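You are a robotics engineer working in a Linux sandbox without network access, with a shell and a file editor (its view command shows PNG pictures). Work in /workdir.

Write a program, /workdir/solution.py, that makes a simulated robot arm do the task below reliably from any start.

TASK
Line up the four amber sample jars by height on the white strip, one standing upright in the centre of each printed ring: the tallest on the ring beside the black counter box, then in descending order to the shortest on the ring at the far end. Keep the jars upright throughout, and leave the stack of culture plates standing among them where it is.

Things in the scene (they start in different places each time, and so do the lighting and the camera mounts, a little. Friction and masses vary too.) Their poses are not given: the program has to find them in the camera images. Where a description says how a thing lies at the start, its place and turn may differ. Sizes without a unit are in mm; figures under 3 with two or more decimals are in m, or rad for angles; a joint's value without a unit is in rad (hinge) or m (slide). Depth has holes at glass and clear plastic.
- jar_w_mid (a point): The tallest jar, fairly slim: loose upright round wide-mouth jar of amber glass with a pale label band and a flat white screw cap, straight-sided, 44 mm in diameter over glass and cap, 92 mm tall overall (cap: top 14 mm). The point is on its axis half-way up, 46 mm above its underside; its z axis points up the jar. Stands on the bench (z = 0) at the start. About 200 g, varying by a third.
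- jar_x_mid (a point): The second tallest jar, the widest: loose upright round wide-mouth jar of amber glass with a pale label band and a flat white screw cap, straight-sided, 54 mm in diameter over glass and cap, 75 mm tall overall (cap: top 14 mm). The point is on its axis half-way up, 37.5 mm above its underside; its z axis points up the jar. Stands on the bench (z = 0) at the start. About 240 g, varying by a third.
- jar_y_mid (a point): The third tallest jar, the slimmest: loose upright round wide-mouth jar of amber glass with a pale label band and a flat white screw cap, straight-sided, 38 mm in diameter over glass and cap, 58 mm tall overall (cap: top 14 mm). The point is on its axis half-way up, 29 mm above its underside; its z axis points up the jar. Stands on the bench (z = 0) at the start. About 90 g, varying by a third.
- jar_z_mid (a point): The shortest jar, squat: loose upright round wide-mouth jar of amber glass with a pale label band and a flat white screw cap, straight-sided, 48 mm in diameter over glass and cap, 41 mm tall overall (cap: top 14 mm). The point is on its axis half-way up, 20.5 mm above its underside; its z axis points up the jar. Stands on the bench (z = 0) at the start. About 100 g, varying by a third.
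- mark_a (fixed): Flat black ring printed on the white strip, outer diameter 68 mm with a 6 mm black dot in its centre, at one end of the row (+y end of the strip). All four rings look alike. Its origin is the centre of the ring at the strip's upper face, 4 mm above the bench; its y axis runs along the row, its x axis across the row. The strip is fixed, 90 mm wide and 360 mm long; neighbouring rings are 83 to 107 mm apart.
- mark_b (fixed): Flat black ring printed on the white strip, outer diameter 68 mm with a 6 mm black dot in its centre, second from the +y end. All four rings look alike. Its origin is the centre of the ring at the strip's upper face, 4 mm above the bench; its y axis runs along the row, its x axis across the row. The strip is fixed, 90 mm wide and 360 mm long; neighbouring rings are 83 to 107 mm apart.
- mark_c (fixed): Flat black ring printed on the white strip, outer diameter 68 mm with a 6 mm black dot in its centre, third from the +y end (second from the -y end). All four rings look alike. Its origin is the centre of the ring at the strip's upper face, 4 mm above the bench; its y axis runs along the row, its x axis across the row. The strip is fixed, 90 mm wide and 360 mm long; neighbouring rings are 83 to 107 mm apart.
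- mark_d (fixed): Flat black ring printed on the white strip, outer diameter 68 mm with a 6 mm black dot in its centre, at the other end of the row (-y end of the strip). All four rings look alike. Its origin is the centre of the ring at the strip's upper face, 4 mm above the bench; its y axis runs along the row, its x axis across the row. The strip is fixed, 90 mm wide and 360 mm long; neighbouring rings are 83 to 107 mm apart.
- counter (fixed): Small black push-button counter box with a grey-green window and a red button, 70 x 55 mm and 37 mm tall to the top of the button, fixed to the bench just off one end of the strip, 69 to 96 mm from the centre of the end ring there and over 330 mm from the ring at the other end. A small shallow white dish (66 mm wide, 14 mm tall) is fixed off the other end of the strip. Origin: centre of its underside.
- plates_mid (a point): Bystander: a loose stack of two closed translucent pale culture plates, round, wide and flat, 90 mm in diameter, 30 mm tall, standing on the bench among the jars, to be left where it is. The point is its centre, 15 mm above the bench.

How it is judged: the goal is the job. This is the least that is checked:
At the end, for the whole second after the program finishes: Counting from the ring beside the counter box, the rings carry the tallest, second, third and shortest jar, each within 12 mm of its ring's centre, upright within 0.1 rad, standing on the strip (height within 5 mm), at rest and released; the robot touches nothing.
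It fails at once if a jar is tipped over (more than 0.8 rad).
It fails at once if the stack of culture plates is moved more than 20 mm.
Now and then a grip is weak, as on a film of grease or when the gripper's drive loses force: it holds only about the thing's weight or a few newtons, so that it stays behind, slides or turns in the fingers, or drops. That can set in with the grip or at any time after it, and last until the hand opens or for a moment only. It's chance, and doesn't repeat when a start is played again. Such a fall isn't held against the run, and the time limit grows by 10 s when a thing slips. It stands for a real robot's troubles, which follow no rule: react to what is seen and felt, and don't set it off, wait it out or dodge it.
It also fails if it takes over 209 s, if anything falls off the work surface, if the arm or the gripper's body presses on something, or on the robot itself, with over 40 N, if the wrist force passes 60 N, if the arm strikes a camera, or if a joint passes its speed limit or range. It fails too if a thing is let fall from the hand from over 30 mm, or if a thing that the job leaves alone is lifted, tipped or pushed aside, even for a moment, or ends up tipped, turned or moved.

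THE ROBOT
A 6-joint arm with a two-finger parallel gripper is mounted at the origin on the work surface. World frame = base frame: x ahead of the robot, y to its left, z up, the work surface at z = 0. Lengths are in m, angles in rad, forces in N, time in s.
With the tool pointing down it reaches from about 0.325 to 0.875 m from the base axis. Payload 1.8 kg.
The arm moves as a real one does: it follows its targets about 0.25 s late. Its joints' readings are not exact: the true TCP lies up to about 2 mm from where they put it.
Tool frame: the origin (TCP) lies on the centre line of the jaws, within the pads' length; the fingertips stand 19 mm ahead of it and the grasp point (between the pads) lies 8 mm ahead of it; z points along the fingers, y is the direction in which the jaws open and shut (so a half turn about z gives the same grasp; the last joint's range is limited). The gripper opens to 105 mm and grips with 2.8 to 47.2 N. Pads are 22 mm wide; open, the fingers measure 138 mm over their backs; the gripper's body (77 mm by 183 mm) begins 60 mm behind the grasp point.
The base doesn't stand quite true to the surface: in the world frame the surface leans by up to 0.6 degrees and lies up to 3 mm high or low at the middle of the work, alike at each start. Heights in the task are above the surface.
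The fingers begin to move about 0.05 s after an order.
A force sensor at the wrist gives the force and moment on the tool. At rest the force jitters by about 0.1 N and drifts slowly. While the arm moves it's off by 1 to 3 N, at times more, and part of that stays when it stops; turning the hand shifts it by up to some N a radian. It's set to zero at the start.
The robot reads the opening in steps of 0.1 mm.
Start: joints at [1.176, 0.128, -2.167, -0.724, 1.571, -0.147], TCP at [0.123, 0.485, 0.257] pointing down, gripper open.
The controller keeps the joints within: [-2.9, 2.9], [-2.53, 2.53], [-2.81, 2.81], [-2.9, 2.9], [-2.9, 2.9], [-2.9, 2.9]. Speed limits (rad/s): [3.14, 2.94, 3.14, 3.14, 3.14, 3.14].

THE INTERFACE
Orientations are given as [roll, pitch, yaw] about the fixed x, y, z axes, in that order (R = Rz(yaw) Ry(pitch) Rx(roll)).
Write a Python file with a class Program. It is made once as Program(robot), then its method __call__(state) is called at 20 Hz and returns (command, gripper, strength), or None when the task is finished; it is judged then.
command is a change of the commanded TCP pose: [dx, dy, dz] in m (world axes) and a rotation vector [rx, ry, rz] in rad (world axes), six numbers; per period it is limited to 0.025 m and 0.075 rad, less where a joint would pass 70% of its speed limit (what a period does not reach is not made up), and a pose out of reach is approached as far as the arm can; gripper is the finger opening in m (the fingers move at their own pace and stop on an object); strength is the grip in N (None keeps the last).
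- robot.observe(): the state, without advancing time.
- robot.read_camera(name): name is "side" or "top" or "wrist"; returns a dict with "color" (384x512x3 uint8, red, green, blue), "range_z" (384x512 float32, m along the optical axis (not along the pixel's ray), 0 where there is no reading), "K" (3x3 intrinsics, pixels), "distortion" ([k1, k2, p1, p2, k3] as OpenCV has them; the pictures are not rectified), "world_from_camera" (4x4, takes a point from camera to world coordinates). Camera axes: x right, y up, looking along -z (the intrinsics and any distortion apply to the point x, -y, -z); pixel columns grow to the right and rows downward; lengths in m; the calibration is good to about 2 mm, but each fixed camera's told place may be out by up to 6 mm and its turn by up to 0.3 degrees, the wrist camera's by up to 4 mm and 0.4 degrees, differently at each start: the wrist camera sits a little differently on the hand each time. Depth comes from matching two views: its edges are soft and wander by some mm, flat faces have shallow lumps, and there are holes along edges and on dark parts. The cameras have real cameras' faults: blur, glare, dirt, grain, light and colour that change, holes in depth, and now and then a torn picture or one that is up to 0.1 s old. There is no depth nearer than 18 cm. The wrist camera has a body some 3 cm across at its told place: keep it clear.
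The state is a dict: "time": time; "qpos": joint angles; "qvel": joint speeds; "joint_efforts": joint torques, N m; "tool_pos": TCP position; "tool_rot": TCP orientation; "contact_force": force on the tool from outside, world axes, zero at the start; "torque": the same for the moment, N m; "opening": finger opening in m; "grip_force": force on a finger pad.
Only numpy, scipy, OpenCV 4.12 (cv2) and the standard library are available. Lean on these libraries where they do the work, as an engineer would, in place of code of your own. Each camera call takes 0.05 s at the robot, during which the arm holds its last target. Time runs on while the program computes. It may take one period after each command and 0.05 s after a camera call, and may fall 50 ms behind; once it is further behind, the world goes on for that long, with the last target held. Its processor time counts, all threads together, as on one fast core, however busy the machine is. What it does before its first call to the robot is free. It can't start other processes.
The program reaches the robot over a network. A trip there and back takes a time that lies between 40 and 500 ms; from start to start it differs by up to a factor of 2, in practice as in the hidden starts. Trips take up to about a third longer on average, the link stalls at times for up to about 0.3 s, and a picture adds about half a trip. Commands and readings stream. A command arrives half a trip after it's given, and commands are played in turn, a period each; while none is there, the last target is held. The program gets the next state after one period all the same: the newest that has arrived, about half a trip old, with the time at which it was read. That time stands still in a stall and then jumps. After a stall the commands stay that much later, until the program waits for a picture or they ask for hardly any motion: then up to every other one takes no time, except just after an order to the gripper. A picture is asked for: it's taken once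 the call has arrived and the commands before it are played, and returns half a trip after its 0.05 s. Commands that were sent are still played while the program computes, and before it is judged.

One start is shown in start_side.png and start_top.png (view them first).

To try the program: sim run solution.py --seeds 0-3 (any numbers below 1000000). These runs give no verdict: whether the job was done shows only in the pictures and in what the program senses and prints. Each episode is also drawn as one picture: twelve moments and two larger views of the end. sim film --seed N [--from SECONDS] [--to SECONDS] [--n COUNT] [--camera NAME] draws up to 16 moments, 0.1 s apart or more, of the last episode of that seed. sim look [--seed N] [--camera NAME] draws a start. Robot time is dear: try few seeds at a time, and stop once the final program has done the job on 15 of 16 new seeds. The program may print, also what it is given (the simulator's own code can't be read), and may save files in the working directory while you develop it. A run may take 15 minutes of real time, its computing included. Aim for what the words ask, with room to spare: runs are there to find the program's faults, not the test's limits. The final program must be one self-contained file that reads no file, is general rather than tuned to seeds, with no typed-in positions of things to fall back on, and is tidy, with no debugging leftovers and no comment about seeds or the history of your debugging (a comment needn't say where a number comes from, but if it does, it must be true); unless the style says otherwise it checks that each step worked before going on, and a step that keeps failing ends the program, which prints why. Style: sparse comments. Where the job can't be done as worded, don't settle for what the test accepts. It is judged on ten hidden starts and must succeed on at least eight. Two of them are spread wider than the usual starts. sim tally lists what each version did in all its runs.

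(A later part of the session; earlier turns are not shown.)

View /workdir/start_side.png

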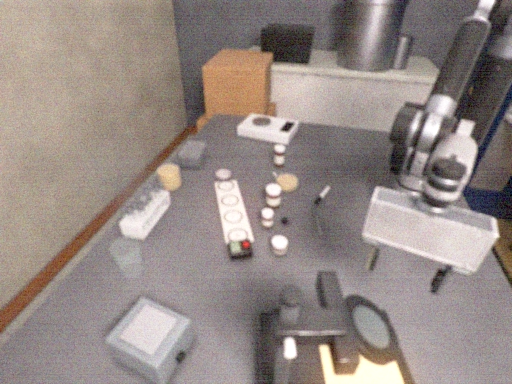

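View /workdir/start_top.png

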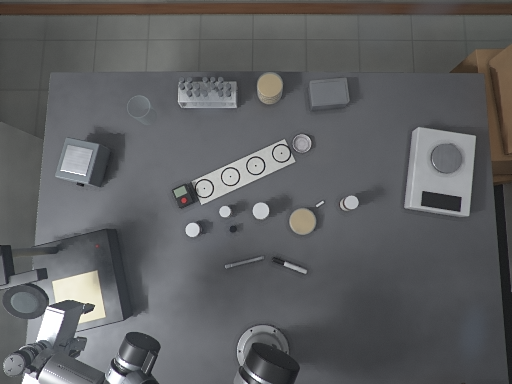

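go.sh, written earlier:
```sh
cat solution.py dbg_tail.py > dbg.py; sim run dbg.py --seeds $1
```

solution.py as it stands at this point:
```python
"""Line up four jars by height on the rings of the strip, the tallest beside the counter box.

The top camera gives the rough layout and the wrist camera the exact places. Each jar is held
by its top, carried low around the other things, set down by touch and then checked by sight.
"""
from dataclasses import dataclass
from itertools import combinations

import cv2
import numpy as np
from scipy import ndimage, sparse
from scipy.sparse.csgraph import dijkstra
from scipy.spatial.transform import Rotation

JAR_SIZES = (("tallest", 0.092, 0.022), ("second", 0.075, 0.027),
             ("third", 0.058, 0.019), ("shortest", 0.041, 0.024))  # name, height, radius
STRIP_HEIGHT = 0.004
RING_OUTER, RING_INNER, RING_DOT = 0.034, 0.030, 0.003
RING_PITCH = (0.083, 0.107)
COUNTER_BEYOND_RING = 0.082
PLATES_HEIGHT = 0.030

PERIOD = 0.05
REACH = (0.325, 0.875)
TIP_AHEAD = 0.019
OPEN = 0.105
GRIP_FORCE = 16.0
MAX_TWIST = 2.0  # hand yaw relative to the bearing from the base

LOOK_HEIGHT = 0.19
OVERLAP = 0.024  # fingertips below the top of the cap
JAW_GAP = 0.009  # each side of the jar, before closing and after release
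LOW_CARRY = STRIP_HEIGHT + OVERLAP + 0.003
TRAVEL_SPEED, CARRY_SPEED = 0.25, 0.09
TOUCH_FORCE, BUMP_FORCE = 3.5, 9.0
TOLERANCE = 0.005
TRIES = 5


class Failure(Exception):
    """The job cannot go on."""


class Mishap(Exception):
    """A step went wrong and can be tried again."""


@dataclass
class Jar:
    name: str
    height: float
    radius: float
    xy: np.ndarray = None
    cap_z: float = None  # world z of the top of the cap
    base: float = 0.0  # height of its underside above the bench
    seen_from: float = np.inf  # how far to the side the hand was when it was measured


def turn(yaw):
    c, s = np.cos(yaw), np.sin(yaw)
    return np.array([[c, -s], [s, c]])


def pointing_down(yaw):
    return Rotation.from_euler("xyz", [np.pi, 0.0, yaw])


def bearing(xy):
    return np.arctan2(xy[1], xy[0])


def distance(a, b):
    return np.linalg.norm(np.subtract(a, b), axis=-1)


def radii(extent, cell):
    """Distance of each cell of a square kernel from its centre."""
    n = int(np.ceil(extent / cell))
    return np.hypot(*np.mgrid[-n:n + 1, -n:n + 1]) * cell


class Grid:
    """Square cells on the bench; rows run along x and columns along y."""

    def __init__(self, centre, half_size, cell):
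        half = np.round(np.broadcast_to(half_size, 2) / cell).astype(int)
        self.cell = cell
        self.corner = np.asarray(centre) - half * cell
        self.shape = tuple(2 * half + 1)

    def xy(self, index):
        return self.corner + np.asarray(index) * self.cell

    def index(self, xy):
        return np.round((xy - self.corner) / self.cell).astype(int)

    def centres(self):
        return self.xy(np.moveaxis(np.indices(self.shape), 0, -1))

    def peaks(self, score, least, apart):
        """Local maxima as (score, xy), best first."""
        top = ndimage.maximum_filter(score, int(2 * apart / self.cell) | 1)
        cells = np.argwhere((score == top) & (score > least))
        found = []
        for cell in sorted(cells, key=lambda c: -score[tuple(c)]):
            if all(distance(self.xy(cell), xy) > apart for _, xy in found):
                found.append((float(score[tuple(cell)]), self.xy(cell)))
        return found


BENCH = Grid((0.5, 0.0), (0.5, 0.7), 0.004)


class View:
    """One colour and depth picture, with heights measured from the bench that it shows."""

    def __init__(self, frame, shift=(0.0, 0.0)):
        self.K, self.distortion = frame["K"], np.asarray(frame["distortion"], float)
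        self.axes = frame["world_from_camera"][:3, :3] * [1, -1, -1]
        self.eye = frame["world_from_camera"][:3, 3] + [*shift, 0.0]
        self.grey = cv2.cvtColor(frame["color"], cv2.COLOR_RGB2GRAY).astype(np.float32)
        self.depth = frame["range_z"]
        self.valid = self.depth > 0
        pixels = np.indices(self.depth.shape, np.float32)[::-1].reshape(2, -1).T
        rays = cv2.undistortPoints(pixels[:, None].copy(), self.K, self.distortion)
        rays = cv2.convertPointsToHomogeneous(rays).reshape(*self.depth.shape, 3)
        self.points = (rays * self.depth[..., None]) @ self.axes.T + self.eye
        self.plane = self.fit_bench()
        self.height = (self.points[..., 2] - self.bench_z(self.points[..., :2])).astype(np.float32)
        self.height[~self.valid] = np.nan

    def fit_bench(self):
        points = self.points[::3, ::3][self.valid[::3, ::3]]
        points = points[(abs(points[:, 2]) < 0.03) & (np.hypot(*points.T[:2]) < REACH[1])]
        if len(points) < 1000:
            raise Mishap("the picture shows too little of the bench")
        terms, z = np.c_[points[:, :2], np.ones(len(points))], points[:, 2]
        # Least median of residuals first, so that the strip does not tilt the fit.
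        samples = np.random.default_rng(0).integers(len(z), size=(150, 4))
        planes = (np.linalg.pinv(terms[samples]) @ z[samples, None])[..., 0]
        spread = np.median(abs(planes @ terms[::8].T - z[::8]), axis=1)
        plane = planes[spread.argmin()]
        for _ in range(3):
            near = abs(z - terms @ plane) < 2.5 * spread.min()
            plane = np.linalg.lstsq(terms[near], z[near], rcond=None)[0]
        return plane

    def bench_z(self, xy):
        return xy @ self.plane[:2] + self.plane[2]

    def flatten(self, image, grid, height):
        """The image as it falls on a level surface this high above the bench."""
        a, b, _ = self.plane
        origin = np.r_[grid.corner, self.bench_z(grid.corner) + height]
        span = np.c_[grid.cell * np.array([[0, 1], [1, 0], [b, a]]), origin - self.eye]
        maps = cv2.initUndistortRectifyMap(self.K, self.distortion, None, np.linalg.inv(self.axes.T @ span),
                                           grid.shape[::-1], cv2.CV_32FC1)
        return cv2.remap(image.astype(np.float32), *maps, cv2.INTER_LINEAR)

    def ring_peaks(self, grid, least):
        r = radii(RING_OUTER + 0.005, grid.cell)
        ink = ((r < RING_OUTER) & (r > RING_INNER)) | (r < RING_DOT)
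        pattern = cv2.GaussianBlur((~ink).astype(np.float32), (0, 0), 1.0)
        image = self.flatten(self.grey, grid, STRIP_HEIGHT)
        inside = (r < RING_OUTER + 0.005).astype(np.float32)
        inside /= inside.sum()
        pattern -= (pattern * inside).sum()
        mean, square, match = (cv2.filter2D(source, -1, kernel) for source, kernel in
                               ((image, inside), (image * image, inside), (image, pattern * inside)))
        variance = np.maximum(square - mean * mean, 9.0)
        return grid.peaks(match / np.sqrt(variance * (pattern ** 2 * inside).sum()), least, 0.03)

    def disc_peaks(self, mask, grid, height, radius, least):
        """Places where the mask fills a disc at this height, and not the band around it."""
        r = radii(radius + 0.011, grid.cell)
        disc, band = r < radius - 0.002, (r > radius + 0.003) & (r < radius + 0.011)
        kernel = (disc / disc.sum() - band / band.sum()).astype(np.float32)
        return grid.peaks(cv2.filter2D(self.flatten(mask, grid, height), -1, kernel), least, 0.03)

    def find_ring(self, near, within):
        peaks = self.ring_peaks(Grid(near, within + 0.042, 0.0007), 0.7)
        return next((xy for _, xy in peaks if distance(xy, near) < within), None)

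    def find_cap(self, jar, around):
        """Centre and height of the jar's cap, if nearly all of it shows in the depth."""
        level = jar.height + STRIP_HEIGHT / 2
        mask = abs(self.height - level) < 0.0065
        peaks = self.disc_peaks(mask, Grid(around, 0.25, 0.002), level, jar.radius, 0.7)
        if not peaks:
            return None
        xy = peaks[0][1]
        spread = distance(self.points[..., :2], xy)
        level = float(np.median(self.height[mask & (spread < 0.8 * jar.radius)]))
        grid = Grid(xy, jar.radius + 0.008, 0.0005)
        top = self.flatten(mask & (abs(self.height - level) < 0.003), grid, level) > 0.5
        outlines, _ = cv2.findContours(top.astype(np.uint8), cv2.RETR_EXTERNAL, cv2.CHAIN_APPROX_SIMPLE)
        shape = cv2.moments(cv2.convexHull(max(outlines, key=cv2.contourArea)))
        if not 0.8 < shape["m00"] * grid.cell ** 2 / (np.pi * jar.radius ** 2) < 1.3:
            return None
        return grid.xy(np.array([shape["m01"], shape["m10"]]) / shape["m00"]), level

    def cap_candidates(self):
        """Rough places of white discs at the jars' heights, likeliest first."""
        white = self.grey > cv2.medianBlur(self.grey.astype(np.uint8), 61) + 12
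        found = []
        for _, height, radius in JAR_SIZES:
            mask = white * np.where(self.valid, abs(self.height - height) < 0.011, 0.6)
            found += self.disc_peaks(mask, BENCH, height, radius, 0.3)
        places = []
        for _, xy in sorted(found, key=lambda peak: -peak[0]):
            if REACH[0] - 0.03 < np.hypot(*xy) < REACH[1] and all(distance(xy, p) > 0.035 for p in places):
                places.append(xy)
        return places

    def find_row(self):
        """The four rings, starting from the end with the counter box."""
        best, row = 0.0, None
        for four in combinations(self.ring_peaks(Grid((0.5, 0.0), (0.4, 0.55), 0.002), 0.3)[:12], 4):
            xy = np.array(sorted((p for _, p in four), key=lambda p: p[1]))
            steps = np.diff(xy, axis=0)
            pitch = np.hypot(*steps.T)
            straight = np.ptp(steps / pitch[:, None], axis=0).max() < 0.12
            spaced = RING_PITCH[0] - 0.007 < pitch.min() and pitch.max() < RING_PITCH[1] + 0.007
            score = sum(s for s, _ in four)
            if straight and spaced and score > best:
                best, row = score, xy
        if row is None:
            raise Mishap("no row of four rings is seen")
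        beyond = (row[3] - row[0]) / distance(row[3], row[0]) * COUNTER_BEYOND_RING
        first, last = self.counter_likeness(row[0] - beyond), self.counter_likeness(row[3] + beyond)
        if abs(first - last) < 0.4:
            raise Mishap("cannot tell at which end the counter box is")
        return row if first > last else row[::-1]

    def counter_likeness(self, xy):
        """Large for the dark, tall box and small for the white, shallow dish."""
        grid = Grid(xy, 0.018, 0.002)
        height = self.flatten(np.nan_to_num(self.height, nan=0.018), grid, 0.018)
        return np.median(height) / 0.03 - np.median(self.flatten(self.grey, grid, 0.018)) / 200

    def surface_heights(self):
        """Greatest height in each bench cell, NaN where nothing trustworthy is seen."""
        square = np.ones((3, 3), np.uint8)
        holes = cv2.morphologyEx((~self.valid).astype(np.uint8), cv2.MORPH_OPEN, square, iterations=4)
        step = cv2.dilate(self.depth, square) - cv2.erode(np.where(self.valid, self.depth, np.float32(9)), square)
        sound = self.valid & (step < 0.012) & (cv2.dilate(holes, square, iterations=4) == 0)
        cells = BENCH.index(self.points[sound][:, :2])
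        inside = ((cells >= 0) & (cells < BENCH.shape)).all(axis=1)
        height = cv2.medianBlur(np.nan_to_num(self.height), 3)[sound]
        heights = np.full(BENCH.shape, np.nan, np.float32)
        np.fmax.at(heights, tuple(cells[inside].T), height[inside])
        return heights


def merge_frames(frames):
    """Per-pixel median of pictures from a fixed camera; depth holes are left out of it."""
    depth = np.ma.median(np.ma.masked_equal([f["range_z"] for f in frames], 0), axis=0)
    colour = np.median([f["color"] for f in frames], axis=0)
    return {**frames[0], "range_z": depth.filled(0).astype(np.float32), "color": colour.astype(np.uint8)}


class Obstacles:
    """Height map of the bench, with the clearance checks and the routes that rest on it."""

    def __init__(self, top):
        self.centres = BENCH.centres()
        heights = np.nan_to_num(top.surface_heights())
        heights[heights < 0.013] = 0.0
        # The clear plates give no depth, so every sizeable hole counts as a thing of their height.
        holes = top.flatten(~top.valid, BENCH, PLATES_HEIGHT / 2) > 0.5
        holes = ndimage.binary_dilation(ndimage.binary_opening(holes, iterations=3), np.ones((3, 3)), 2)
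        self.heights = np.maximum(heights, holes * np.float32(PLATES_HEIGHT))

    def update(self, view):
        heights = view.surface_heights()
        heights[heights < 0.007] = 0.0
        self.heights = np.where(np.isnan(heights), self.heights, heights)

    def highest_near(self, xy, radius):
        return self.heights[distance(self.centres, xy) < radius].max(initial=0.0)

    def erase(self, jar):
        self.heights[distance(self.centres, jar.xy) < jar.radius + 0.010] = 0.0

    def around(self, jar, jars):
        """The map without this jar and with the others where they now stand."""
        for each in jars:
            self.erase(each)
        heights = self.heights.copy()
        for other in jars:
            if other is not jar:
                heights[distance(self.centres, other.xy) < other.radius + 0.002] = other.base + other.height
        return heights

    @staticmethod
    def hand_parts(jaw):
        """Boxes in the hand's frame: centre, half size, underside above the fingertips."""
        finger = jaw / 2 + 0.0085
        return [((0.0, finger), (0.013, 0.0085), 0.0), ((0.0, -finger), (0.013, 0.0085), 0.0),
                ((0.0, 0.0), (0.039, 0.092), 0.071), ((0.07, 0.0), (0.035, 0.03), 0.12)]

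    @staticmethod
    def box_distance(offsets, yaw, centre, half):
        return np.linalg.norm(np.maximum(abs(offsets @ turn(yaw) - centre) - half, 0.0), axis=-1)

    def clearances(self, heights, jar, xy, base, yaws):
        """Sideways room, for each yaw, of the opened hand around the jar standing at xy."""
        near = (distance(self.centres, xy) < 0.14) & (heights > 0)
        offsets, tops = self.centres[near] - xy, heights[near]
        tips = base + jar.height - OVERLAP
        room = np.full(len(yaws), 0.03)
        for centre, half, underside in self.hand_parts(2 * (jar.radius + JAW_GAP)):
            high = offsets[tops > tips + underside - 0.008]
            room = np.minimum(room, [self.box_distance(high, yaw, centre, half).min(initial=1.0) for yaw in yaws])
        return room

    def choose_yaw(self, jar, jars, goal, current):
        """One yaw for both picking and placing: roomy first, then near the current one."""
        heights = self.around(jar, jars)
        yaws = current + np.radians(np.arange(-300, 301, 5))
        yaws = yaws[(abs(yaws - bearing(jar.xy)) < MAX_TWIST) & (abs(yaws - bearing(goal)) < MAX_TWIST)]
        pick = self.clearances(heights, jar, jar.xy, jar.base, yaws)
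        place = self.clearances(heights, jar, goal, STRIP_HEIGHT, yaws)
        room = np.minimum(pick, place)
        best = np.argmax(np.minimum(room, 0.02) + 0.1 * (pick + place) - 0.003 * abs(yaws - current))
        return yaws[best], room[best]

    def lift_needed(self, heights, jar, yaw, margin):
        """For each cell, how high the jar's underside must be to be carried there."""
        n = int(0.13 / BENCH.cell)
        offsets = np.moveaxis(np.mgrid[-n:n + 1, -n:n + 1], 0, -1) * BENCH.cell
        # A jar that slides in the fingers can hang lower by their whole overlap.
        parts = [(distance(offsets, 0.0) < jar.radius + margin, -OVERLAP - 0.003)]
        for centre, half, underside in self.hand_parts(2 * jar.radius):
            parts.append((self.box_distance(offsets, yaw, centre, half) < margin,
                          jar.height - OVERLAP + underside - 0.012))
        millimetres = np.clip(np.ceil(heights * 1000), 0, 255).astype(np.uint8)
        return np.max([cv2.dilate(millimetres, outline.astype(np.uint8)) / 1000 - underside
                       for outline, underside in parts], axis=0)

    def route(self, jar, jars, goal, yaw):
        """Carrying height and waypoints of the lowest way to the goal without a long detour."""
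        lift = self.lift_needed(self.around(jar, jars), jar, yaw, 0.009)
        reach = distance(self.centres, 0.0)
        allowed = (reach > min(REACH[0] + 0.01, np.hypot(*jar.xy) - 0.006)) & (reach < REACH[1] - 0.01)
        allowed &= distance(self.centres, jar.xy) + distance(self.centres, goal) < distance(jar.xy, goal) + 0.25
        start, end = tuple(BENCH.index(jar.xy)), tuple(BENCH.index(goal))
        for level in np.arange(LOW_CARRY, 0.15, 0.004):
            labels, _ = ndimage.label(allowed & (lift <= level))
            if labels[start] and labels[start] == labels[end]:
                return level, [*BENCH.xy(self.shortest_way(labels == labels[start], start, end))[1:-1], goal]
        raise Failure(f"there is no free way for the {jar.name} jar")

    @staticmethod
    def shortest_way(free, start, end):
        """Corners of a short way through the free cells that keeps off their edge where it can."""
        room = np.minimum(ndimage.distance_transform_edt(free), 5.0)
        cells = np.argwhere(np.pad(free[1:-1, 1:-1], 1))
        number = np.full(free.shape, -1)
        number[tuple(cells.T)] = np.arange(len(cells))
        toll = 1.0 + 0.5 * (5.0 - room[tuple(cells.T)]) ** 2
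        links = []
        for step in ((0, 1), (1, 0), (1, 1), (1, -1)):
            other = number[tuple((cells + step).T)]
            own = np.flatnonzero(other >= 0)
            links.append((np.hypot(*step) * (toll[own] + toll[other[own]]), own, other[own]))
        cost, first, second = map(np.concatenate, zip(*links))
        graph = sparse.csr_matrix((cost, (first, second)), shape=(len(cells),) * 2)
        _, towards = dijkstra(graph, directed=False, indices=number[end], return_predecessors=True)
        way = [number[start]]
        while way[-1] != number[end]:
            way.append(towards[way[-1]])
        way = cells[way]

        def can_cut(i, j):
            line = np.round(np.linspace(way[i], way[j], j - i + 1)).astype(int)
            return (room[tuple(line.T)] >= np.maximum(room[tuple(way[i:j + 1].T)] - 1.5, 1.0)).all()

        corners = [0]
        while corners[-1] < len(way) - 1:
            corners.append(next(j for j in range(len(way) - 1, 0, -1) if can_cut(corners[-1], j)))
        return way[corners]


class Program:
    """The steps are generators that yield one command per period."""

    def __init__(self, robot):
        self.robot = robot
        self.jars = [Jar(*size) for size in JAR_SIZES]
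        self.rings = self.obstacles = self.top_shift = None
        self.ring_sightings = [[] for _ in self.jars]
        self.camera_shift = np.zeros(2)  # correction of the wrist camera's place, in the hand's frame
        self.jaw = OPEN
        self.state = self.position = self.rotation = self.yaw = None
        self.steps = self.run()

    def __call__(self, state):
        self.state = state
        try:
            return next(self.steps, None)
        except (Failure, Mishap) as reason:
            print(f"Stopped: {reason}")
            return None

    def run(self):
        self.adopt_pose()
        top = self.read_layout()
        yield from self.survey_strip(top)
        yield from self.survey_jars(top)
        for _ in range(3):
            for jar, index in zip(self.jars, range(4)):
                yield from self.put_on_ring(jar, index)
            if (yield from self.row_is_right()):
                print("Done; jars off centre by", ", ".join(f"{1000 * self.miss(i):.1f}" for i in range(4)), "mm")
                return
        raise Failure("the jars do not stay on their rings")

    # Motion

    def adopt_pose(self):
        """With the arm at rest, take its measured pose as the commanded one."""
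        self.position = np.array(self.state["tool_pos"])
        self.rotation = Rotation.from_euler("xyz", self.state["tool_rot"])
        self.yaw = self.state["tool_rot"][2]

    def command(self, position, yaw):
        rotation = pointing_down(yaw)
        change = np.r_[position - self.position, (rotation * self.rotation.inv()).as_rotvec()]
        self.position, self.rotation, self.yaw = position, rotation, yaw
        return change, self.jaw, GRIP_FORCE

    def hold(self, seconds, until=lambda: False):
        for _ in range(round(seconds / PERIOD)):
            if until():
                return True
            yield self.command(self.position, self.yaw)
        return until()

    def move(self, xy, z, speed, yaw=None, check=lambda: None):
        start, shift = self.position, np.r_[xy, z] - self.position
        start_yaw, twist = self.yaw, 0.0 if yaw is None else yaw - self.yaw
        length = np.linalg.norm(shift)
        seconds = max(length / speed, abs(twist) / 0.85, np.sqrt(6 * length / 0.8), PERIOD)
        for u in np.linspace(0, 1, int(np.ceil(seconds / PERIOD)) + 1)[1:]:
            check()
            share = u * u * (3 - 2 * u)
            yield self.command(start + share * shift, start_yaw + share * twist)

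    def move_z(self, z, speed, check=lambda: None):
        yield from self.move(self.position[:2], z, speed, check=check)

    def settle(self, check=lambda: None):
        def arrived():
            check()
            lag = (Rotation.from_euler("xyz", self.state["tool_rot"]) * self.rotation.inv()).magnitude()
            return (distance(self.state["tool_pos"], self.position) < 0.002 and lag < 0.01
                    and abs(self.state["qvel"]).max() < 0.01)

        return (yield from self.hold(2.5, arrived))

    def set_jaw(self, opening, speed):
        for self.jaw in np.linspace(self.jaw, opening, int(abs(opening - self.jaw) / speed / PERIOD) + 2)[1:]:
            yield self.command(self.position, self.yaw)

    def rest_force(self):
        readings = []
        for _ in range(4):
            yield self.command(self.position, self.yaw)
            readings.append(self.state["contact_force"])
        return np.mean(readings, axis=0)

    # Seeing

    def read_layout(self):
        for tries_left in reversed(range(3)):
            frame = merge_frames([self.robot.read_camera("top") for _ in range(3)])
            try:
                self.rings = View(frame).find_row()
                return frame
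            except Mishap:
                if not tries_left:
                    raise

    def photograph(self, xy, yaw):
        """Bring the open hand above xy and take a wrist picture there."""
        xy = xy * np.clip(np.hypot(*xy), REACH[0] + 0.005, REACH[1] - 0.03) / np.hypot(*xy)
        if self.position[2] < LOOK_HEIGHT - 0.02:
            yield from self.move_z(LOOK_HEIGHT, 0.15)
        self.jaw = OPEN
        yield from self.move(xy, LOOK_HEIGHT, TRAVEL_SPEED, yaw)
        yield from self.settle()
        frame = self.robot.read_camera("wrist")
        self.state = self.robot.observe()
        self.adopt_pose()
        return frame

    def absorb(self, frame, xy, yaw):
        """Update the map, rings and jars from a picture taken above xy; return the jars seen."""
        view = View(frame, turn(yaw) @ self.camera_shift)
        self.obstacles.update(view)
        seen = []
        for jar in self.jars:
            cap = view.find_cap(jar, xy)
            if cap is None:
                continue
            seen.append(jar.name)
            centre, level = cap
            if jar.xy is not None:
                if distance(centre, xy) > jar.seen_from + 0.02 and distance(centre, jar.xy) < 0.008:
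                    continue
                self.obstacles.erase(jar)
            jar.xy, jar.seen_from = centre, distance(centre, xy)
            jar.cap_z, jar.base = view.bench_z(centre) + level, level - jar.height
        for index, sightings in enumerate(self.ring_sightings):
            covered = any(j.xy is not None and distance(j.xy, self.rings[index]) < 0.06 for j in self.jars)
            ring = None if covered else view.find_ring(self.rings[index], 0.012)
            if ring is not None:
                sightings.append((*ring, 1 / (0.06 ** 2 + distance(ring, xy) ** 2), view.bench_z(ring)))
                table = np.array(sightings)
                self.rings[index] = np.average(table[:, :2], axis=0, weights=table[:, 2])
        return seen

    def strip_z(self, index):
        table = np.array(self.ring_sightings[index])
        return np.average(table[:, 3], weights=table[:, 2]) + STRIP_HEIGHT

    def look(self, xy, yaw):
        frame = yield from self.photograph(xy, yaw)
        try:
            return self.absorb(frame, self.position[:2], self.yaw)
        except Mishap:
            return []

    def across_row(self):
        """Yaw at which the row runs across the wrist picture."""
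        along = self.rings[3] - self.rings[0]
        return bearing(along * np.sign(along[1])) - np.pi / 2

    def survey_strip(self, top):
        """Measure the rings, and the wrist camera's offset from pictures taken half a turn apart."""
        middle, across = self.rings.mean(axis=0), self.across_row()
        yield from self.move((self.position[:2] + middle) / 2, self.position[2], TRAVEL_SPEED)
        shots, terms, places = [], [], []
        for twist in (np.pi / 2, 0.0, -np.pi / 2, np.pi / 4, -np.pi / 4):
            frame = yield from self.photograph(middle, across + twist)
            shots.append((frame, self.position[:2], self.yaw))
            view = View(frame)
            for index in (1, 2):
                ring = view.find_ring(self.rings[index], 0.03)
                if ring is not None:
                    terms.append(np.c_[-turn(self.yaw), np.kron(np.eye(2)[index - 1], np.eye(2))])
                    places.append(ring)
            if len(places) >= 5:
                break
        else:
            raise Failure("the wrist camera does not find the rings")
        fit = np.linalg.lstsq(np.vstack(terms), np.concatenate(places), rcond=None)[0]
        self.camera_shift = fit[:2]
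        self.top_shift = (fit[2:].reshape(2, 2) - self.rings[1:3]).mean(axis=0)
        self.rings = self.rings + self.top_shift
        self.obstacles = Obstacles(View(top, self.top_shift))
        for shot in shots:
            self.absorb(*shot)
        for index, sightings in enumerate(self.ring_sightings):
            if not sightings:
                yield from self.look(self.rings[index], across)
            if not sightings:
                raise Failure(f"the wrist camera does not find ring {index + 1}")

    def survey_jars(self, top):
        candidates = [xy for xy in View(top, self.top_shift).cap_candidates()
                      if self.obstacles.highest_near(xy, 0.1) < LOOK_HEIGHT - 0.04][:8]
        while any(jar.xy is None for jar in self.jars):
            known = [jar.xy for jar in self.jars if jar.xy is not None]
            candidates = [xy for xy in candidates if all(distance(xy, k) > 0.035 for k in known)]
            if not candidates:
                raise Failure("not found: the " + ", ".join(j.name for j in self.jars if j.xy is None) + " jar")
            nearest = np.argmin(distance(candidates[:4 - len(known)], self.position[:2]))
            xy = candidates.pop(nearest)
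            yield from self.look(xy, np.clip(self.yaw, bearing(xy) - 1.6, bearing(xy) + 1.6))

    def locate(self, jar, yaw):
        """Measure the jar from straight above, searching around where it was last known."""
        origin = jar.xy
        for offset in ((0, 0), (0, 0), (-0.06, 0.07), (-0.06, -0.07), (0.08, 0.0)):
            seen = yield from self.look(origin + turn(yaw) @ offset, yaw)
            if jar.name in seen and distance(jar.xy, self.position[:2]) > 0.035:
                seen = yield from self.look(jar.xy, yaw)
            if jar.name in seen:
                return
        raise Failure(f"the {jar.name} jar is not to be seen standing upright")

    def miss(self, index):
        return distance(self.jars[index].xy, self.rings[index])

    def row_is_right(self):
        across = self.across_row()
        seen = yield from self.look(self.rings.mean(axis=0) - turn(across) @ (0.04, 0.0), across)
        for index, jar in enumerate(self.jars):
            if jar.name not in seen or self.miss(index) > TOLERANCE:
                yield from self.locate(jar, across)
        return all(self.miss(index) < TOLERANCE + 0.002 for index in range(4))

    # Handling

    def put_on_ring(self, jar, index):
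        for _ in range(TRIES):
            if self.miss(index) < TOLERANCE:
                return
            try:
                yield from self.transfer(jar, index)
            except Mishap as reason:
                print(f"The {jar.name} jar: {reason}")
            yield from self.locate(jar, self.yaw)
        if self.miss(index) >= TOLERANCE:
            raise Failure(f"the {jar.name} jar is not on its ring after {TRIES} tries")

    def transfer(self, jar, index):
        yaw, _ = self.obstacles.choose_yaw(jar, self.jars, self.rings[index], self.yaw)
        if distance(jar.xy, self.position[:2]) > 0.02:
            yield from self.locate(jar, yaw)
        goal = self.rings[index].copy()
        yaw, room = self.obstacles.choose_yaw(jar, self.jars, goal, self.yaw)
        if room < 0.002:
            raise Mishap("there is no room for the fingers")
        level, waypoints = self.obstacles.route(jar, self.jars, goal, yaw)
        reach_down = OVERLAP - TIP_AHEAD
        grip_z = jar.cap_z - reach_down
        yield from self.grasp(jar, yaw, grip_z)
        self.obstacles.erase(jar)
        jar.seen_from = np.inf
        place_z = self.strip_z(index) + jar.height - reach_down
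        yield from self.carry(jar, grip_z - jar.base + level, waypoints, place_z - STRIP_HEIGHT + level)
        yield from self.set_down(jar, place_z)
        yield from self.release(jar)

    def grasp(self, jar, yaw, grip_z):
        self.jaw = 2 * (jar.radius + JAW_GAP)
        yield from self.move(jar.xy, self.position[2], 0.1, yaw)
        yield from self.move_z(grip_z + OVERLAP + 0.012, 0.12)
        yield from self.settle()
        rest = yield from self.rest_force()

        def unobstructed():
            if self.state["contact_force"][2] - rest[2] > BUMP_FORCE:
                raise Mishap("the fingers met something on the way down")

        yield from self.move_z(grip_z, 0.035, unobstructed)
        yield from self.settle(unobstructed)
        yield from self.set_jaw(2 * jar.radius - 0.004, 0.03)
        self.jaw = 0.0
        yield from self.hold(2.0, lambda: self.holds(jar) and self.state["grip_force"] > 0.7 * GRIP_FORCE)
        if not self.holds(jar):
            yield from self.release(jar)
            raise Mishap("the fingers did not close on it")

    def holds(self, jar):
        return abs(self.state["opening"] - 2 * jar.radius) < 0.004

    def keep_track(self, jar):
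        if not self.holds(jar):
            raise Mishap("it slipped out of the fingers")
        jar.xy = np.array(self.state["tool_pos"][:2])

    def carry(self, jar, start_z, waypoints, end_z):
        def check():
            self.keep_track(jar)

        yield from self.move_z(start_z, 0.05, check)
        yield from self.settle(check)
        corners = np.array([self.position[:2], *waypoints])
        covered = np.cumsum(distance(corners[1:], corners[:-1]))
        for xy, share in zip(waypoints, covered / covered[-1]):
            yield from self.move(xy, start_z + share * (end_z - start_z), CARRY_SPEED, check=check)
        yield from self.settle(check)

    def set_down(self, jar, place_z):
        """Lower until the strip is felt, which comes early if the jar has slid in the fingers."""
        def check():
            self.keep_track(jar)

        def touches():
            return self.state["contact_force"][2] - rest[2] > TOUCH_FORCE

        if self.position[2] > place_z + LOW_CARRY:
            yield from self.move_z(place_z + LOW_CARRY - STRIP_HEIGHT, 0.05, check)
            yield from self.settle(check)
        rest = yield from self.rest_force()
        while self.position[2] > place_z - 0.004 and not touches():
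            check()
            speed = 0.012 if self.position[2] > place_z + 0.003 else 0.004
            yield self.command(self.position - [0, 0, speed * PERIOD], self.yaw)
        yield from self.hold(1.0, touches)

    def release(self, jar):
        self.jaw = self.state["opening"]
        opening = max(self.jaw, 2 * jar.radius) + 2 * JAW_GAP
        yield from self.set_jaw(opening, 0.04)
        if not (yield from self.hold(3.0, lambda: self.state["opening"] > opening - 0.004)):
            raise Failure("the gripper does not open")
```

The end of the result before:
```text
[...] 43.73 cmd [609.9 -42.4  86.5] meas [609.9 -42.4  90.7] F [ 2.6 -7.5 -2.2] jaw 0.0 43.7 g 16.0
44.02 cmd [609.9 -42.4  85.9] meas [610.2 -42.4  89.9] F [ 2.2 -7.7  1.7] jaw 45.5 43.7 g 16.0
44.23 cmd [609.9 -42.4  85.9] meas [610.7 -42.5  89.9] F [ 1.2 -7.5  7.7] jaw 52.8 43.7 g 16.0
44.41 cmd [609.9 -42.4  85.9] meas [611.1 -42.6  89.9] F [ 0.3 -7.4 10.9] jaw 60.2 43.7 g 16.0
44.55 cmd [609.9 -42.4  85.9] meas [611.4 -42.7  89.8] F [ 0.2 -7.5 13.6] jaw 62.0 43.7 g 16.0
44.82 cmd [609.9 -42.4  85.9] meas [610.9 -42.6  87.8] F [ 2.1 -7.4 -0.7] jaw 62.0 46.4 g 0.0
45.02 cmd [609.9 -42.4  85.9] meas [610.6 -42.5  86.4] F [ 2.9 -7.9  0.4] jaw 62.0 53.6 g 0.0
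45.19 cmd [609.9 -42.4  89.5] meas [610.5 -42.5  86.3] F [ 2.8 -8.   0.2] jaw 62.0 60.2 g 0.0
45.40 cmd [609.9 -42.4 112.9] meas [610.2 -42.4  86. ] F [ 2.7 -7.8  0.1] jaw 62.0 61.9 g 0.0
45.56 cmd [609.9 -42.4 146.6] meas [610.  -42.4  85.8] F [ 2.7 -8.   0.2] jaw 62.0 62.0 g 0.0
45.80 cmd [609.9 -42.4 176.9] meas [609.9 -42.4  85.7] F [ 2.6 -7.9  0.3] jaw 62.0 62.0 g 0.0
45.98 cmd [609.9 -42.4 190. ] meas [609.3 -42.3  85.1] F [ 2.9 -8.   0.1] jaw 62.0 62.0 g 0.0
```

```bash
cd /workdir; cat > rp.py <<'E'
import pickle,sys,cv2,numpy as np
from solution import *
def rebuild(f,upto,shift):
    fr,log,ev=pickle.load(open(f,'rb'))
    top=merge_frames(fr[:3]);P=Program(None);P.rings=View(top).find_row();P.camera_shift=np.array(shift)/1000
    v=View(fr[4],turn(fr[4]['st']['tool_rot'][2])@P.camera_shift)
    ts=np.mean([v.find_ring(P.rings[i],.03)-P.rings[i] for i in(1,2)],axis=0);P.rings=P.rings+ts
    P.obstacles=Obstacles(View(top,ts))
    for c in fr[3:]:
        if c['st']['time']>upto:break
        P.absorb(c,c['st']['tool_pos'][:2],c['st']['tool_rot'][2])
    return P
def col(h): return cv2.resize(cv2.applyColorMap(np.clip(h[60:200,70:280][::-1,::-1]*2000,0,255).astype(np.uint8),cv2.COLORMAP_TURBO),None,fx=4,fy=4,interpolation=cv2.INTER_NEAREST)
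if __name__=='__main__':
    P=rebuild(sys.argv[1],float(sys.argv[2]),eval(sys.argv[3]));j=P.jars[int(sys.argv[4])]
    h=P.obstacles.around(j,P.jars)
    cv2.imwrite('a.png',np.vstack([col(h),col(P.obstacles.lift_needed(h,j,float(sys.argv[5]),0.009))]))
E
python3 rp.py d/r_382843.pkl 24 "[1.6,0.2]" 0 -0.78
```

View /workdir/a.png

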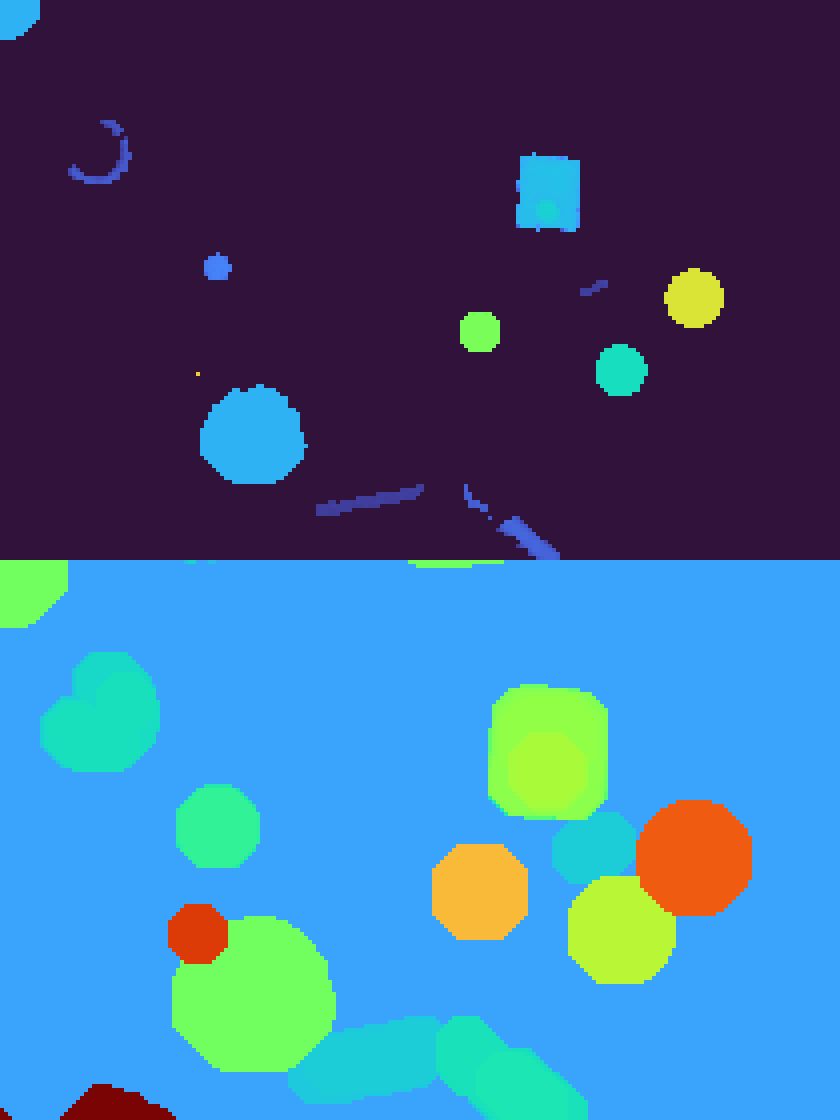

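```bash
cd /workdir; python3 - <<'E'
s=open('solution.py').read()
def rep(a,b):
    global s
    assert s.count(a)==1,a
    s=s.replace(a,b)
rep('''        self.heights[distance(self.centres, jar.xy) < jar.radius + 0.010] = 0.0
''','''        gap = distance(self.centres, jar.xy) - jar.radius
        self.heights[(gap < 0.010) | ((gap < 0.018) & (self.heights > PLATES_HEIGHT + 0.01))] = 0.0
''')
rep('''        heights = self.heights.copy()
''','''        labels, _ = ndimage.label(self.heights > 0, np.ones((3, 3)))
        heights = self.heights * (np.bincount(labels.ravel())[labels] > 2)  # specks are depth noise
''')
rep("self.hold(2.5, arrived)","self.hold(4.0, arrived)")
a=s.index('    def locate(self');b=s.index('    def miss(self')
s=s[:a]+'''    def locate(self, jar, yaw):
        """Measure the jar from straight above; if it is not there, search nearby and back along its way."""
        nearby = [jar.xy + turn(yaw) @ offset for offset in ((0, 0), (-0.07, 0.0), (0.0, 0.07), (0.0, -0.07))]
        for xy in nearby[:2] + jar.trail[::-1] + nearby[2:]:
            if jar.name in (yield from self.look(xy, yaw)):
                if distance(jar.xy, self.position[:2]) > 0.035:
                    yield from self.look(jar.xy, yaw)
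                jar.trail = []
                return
        raise Failure(f"the {jar.name} jar is not to be seen standing upright")

'''+s[b:]
rep("from dataclasses import dataclass","from dataclasses import dataclass, field")
rep('''when it was measured
''','''when it was measured
    trail: list = field(default_factory=list)  # places it was carried over since it was last seen
''')
rep("jar.seen_from = np.inf\n","jar.seen_from, jar.trail = np.inf, [jar.xy]\n")
rep('''        if not self.holds(jar):
            raise Mishap("it slipped out of the fingers")
        jar.xy = np.array(self.state["tool_pos"][:2])
''','''        if self.state["opening"] < jar.radius:
            raise Mishap("it slipped out of the fingers")
        if self.holds(jar):
            jar.xy = np.array(self.state["tool_pos"][:2])
            if distance(jar.xy, jar.trail[-1]) > 0.12:
                jar.trail.append(jar.xy)
''')
a=s.index("        rest = yield from self.rest_force()\n        while");b=s.index("    def release(")
s=s[:a]+'''        rest = yield from self.rest_force()
        for _ in range(round(12.0 / PERIOD)):
            check()
            z = self.state["tool_pos"][2]
            if self.state["contact_force"][2] - rest[2] > TOUCH_FORCE or z < place_z - 0.005:
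                break
            # Readings come late, so the target may lead them only a little: that bounds the push.
            lead = np.clip(z - place_z + 0.002, 0.0025, 0.007)
            step = np.clip(self.position[2] - (z - lead), 0.0, 0.015 * PERIOD)
            yield self.command(self.position - [0, 0, step], self.yaw)
        yield from self.move_z(z - 0.0005, 0.03)
        yield from self.hold(0.2)

'''+s[b:]
rep('''        def touches():
            return self.state["contact_force"][2] - rest[2] > TOUCH_FORCE

''','')
open('solution.py','w').write(s)
E
sh go.sh 1,2,4,6 | grep -v yaw
```

```text
seed 1: ran (120.67 s, 1.89 s of it while the program computed)
  peaks (forces smoothed over 0.04 s; joint_speed as a share of its limit): {'wrist_N': 13.42, 'joint_speed': 0.47}
  printed:
    28.3 located tallest [460.7 266.9] base -0.1 miss [-186.7  419.4]
       route 0.031 [[556.0, 276.0], [648.0, 176.0], [647.0, -153.0]]
    33.4 grasped 43.7 16.0 [-5.6  3.8  0.8]
    46.4 down cmd -0.4 meas 0.1 [-1.8  0.4 10.3]
    49.8 located tallest [ 648.8 -153.8] base 4.0 miss [ 1.4 -1.3]
    53.0 located second [421.9  24.2] base -0.0 miss [-195.7   83.4]
       route 0.031 [[508.0, -8.0], [618.0, -59.0]]
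    58.5 grasped 53.6 16.0 [-5.2  2.7  0.7]
    67.4 down cmd -0.0 meas 0.4 [-2.3 -0.  14.7]
    71.1 located second [618.5 -59.4] base 4.0 miss [ 0.9 -0.3]
    74.3 located third [ 487.1 -310.2] base -0.0 miss [ -99.6 -341.2]
       route 0.031 [[544.0, -272.0], [528.0, -40.0], [587.0, 31.0]]
    79.9 grasped 37.7 16.0 [-5.   3.2  0.6]
    90.8 down cmd -0.6 meas -0.1 [-1.6 -0.1  9.8]
    94.5 located third [588.2  30.9] base 4.0 miss [ 1.5 -0. ]
    97.3 located shortest [457.9 -72.7] base -0.2 miss [ -99.7 -192.9]
       route 0.031 [[516.0, 60.0], [558.0, 120.0]]
    103.0 grasped 47.6 16.0 [-5.   3.1  0.6]
    111.7 down cmd -1.4 meas -0.8 [-1.3 -0.1  7.2]
    115.4 located shortest [558.5 120.3] base 3.8 miss [0.9 0.2]
    Done; jars off centre by 1.9, 1.0, 1.5, 0.9 mm
    /workdir/d/r_364479.pkl shift [ 1.1 -2.9]
seed 2: ran (123.92 s, 1.72 s of it while the program computed)
  peaks (forces smoothed over 0.04 s; joint_speed as a share of its limit): {'wrist_N': 12.25, 'joint_speed': 0.4}
  printed:
    25.5 located tallest [527.6 -17.7] base 0.3 miss [-116.   -99.9]
       route 0.031 [[644.0, 82.0]]
    30.9 grasped 43.7 16.0 [-2.3  0.2  0.1]
    39.8 down cmd -0.6 meas -0.1 [-1.4 -0.4 10.1]
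    43.2 located tallest [644.7  82.3] base 4.3 miss [1.2 0.1]
    46.6 located second [413.5 282.5] base 0.2 miss [-231.   301.1]
       route 0.031 [[368.0, 224.0], [372.0, 160.0], [632.0, -20.0], [644.0, -19.0]]
    52.1 grasped 53.6 16.0 [-2.3  0.4  0.7]
    65.0 down cmd -0.2 meas 0.2 [-1.7 -0.  14. ]
    68.8 located second [645.8 -19. ] base 4.2 miss [ 1.3 -0.4]
    72.6 located third [ 323.9 -287.7] base 0.2 miss [-328.  -172.5]
       route 0.031 [[476.0, -288.0], [652.0, -115.0]]
    78.2 grasped 37.7 16.1 [-1.9  0.5  0.4]
    89.0 down cmd 0.3 meas 0.8 [-1.5  0.1 11. ]
    92.8 located third [ 653.9 -115.1] base 4.2 miss [2.  0.2]
    96.3 located shortest [443.9 200.8] base 0.0 miss [-213.  408.]
       route 0.031 [[464.0, 140.0], [584.0, -172.0], [652.0, -208.0], [657.0, -207.0]]
    102.2 grasped 47.6 16.0 [-2.3  0.4 -0. ]
    115.0 down cmd 0.2 meas 0.6 [-0.6  0.4 10. ]
    118.9 located shortest [ 659.3 -208.3] base 3.9 miss [ 2.4 -1.1]
    Done; jars off centre by 1.2, 1.4, 2.0, 2.6 mm
    /workdir/d/r_375755.pkl shift [2.5 1.2]
seed 4: ran (116.62 s, 1.76 s of it while the program computed)
  peaks (forces smoothed over 0.04 s; joint_speed as a share of its limit): {'wrist_N': 17.6, 'joint_speed': 0.45}
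  printed:
       route 0.031 [[524.0, -268.0], [608.0, -132.0], [671.0, -118.0]]
    30.3 grasped 43.7 16.1 [2.2 3.8 0.3]
    41.8 down cmd 2.0 meas 2.3 [-2.4  0.1 18.1]
    45.5 located tallest [ 673.2 -118.5] base 3.4 miss [ 2.1 -0.8]
    49.0 located second [558.1 230.8] base -0.5 miss [-121.   260.2]
       route 0.031 [[679.0, -29.0]]
    54.2 grasped 53.6 16.0 [2.2 3.4 0.4]
    64.1 down cmd -0.7 meas -0.2 [-1.3 -0.2  8.3]
    67.9 located second [680.8 -29.8] base 3.6 miss [ 1.7 -0.4]
    70.8 located third [569.7  -4.5] base -0.4 miss [-114.   -74.7]
       route 0.031 [[684.0, 70.0]]
    76.4 grasped 37.7 16.0 [2.3 3.7 0.3]
    84.7 down cmd -0.9 meas -0.4 [-0.7 -0.1  7.9]
    88.3 located third [684.8  70.4] base 3.7 miss [1.1 0.2]
    91.9 located shortest [348.1 271.6] base -0.2 miss [-345.5  113. ]
       route 0.031 [[520.0, 232.0], [694.0, 159.0]]
    97.5 grasped 47.6 16.0 [ 2.3  3.4 -0.1]
    108.2 down cmd -0.9 meas -0.4 [-1.  -0.2  7.3]
    111.9 located shortest [695.1 158.8] base 3.8 miss [1.5 0.1]
    Done; jars off centre by 2.2, 1.7, 1.1, 1.5 mm
    /workdir/d/r_367028.pkl shift [-1.4 -0.1]
seed 6: ran (133.71 s, 1.89 s of it while the program computed)
  peaks (forces smoothed over 0.04 s; joint_speed as a share of its limit): {'wrist_N': 12.65, 'joint_speed': 0.4}
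  printed:
    26.2 located tallest [374.  229.9] base 0.0 miss [-184.5  -10.6]
       route 0.031 [[436.0, 176.0], [484.0, 180.0], [558.0, 241.0]]
    31.8 grasped 43.7 16.0 [-0.4 -5.2  0.6]
    41.8 down cmd -0.9 meas -0.4 [-1.3 -0.4 10. ]
    45.6 located tallest [559.3 240.7] base 4.0 miss [0.8 0.1]
    48.9 located second [329.5 310.3] base 0.0 miss [-267.1  156.8]
       route 0.031 [[416.0, 180.0], [597.0, 154.0]]
    54.7 grasped 53.6 16.0 [-0.  -5.1  0.7]
    65.7 down cmd -0.3 meas 0.2 [-1.9 -0.7 13.2]
    69.8 located second [597.6 153.5] base 4.1 miss [ 1.  -0.1]
    73.5 located third [ 452.6 -256. ] base 0.0 miss [-183.6 -325. ]
       route 0.031 [[636.0, -80.0], [636.0, 69.0]]
    79.1 grasped 37.7 16.0 [-0.  -4.7  0.3]
    90.8 down cmd 0.1 meas 0.7 [-1.5 -0.4 11.9]
    94.8 located third [637.5  69.4] base 4.1 miss [1.4 0.4]
    98.0 located shortest [456.6  85.7] base -0.2 miss [-226.3  100.1]
       route 0.031 [[612.0, -16.0], [683.0, -14.0]]
    103.9 grasped 47.6 12.8 [-0.2 -4.7 -0. ]
    The shortest jar: it slipped out of the fingers
    108.5 located shortest [460.1  86.8] base -0.2 miss [-222.8  101.3]
       route 0.031 [[612.0, -16.0], [683.0, -14.0]]
    114.3 grasped 47.6 16.0 [-0.3 -4.8  0.3]
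    124.0 down cmd -0.3 meas 0.2 [-1.6 -0.2 10.6]
    128.3 located shortest [684.9 -14.9] base 3.9 miss [ 2.  -0.5]
    Done; jars off centre by 0.8, 1.0, 1.4, 2.0 mm
    /workdir/d/r_403111.pkl shift [-0.2  0.7]
seed 1 drawn, picture: /workdir/pics/film_18_1.png
seed 2 drawn, picture: /workdir/pics/film_18_2.png
seed 4 drawn, picture: /workdir/pics/film_18_4.png
seed 6 drawn, picture: /workdir/pics/film_18_6.png
4 run
```

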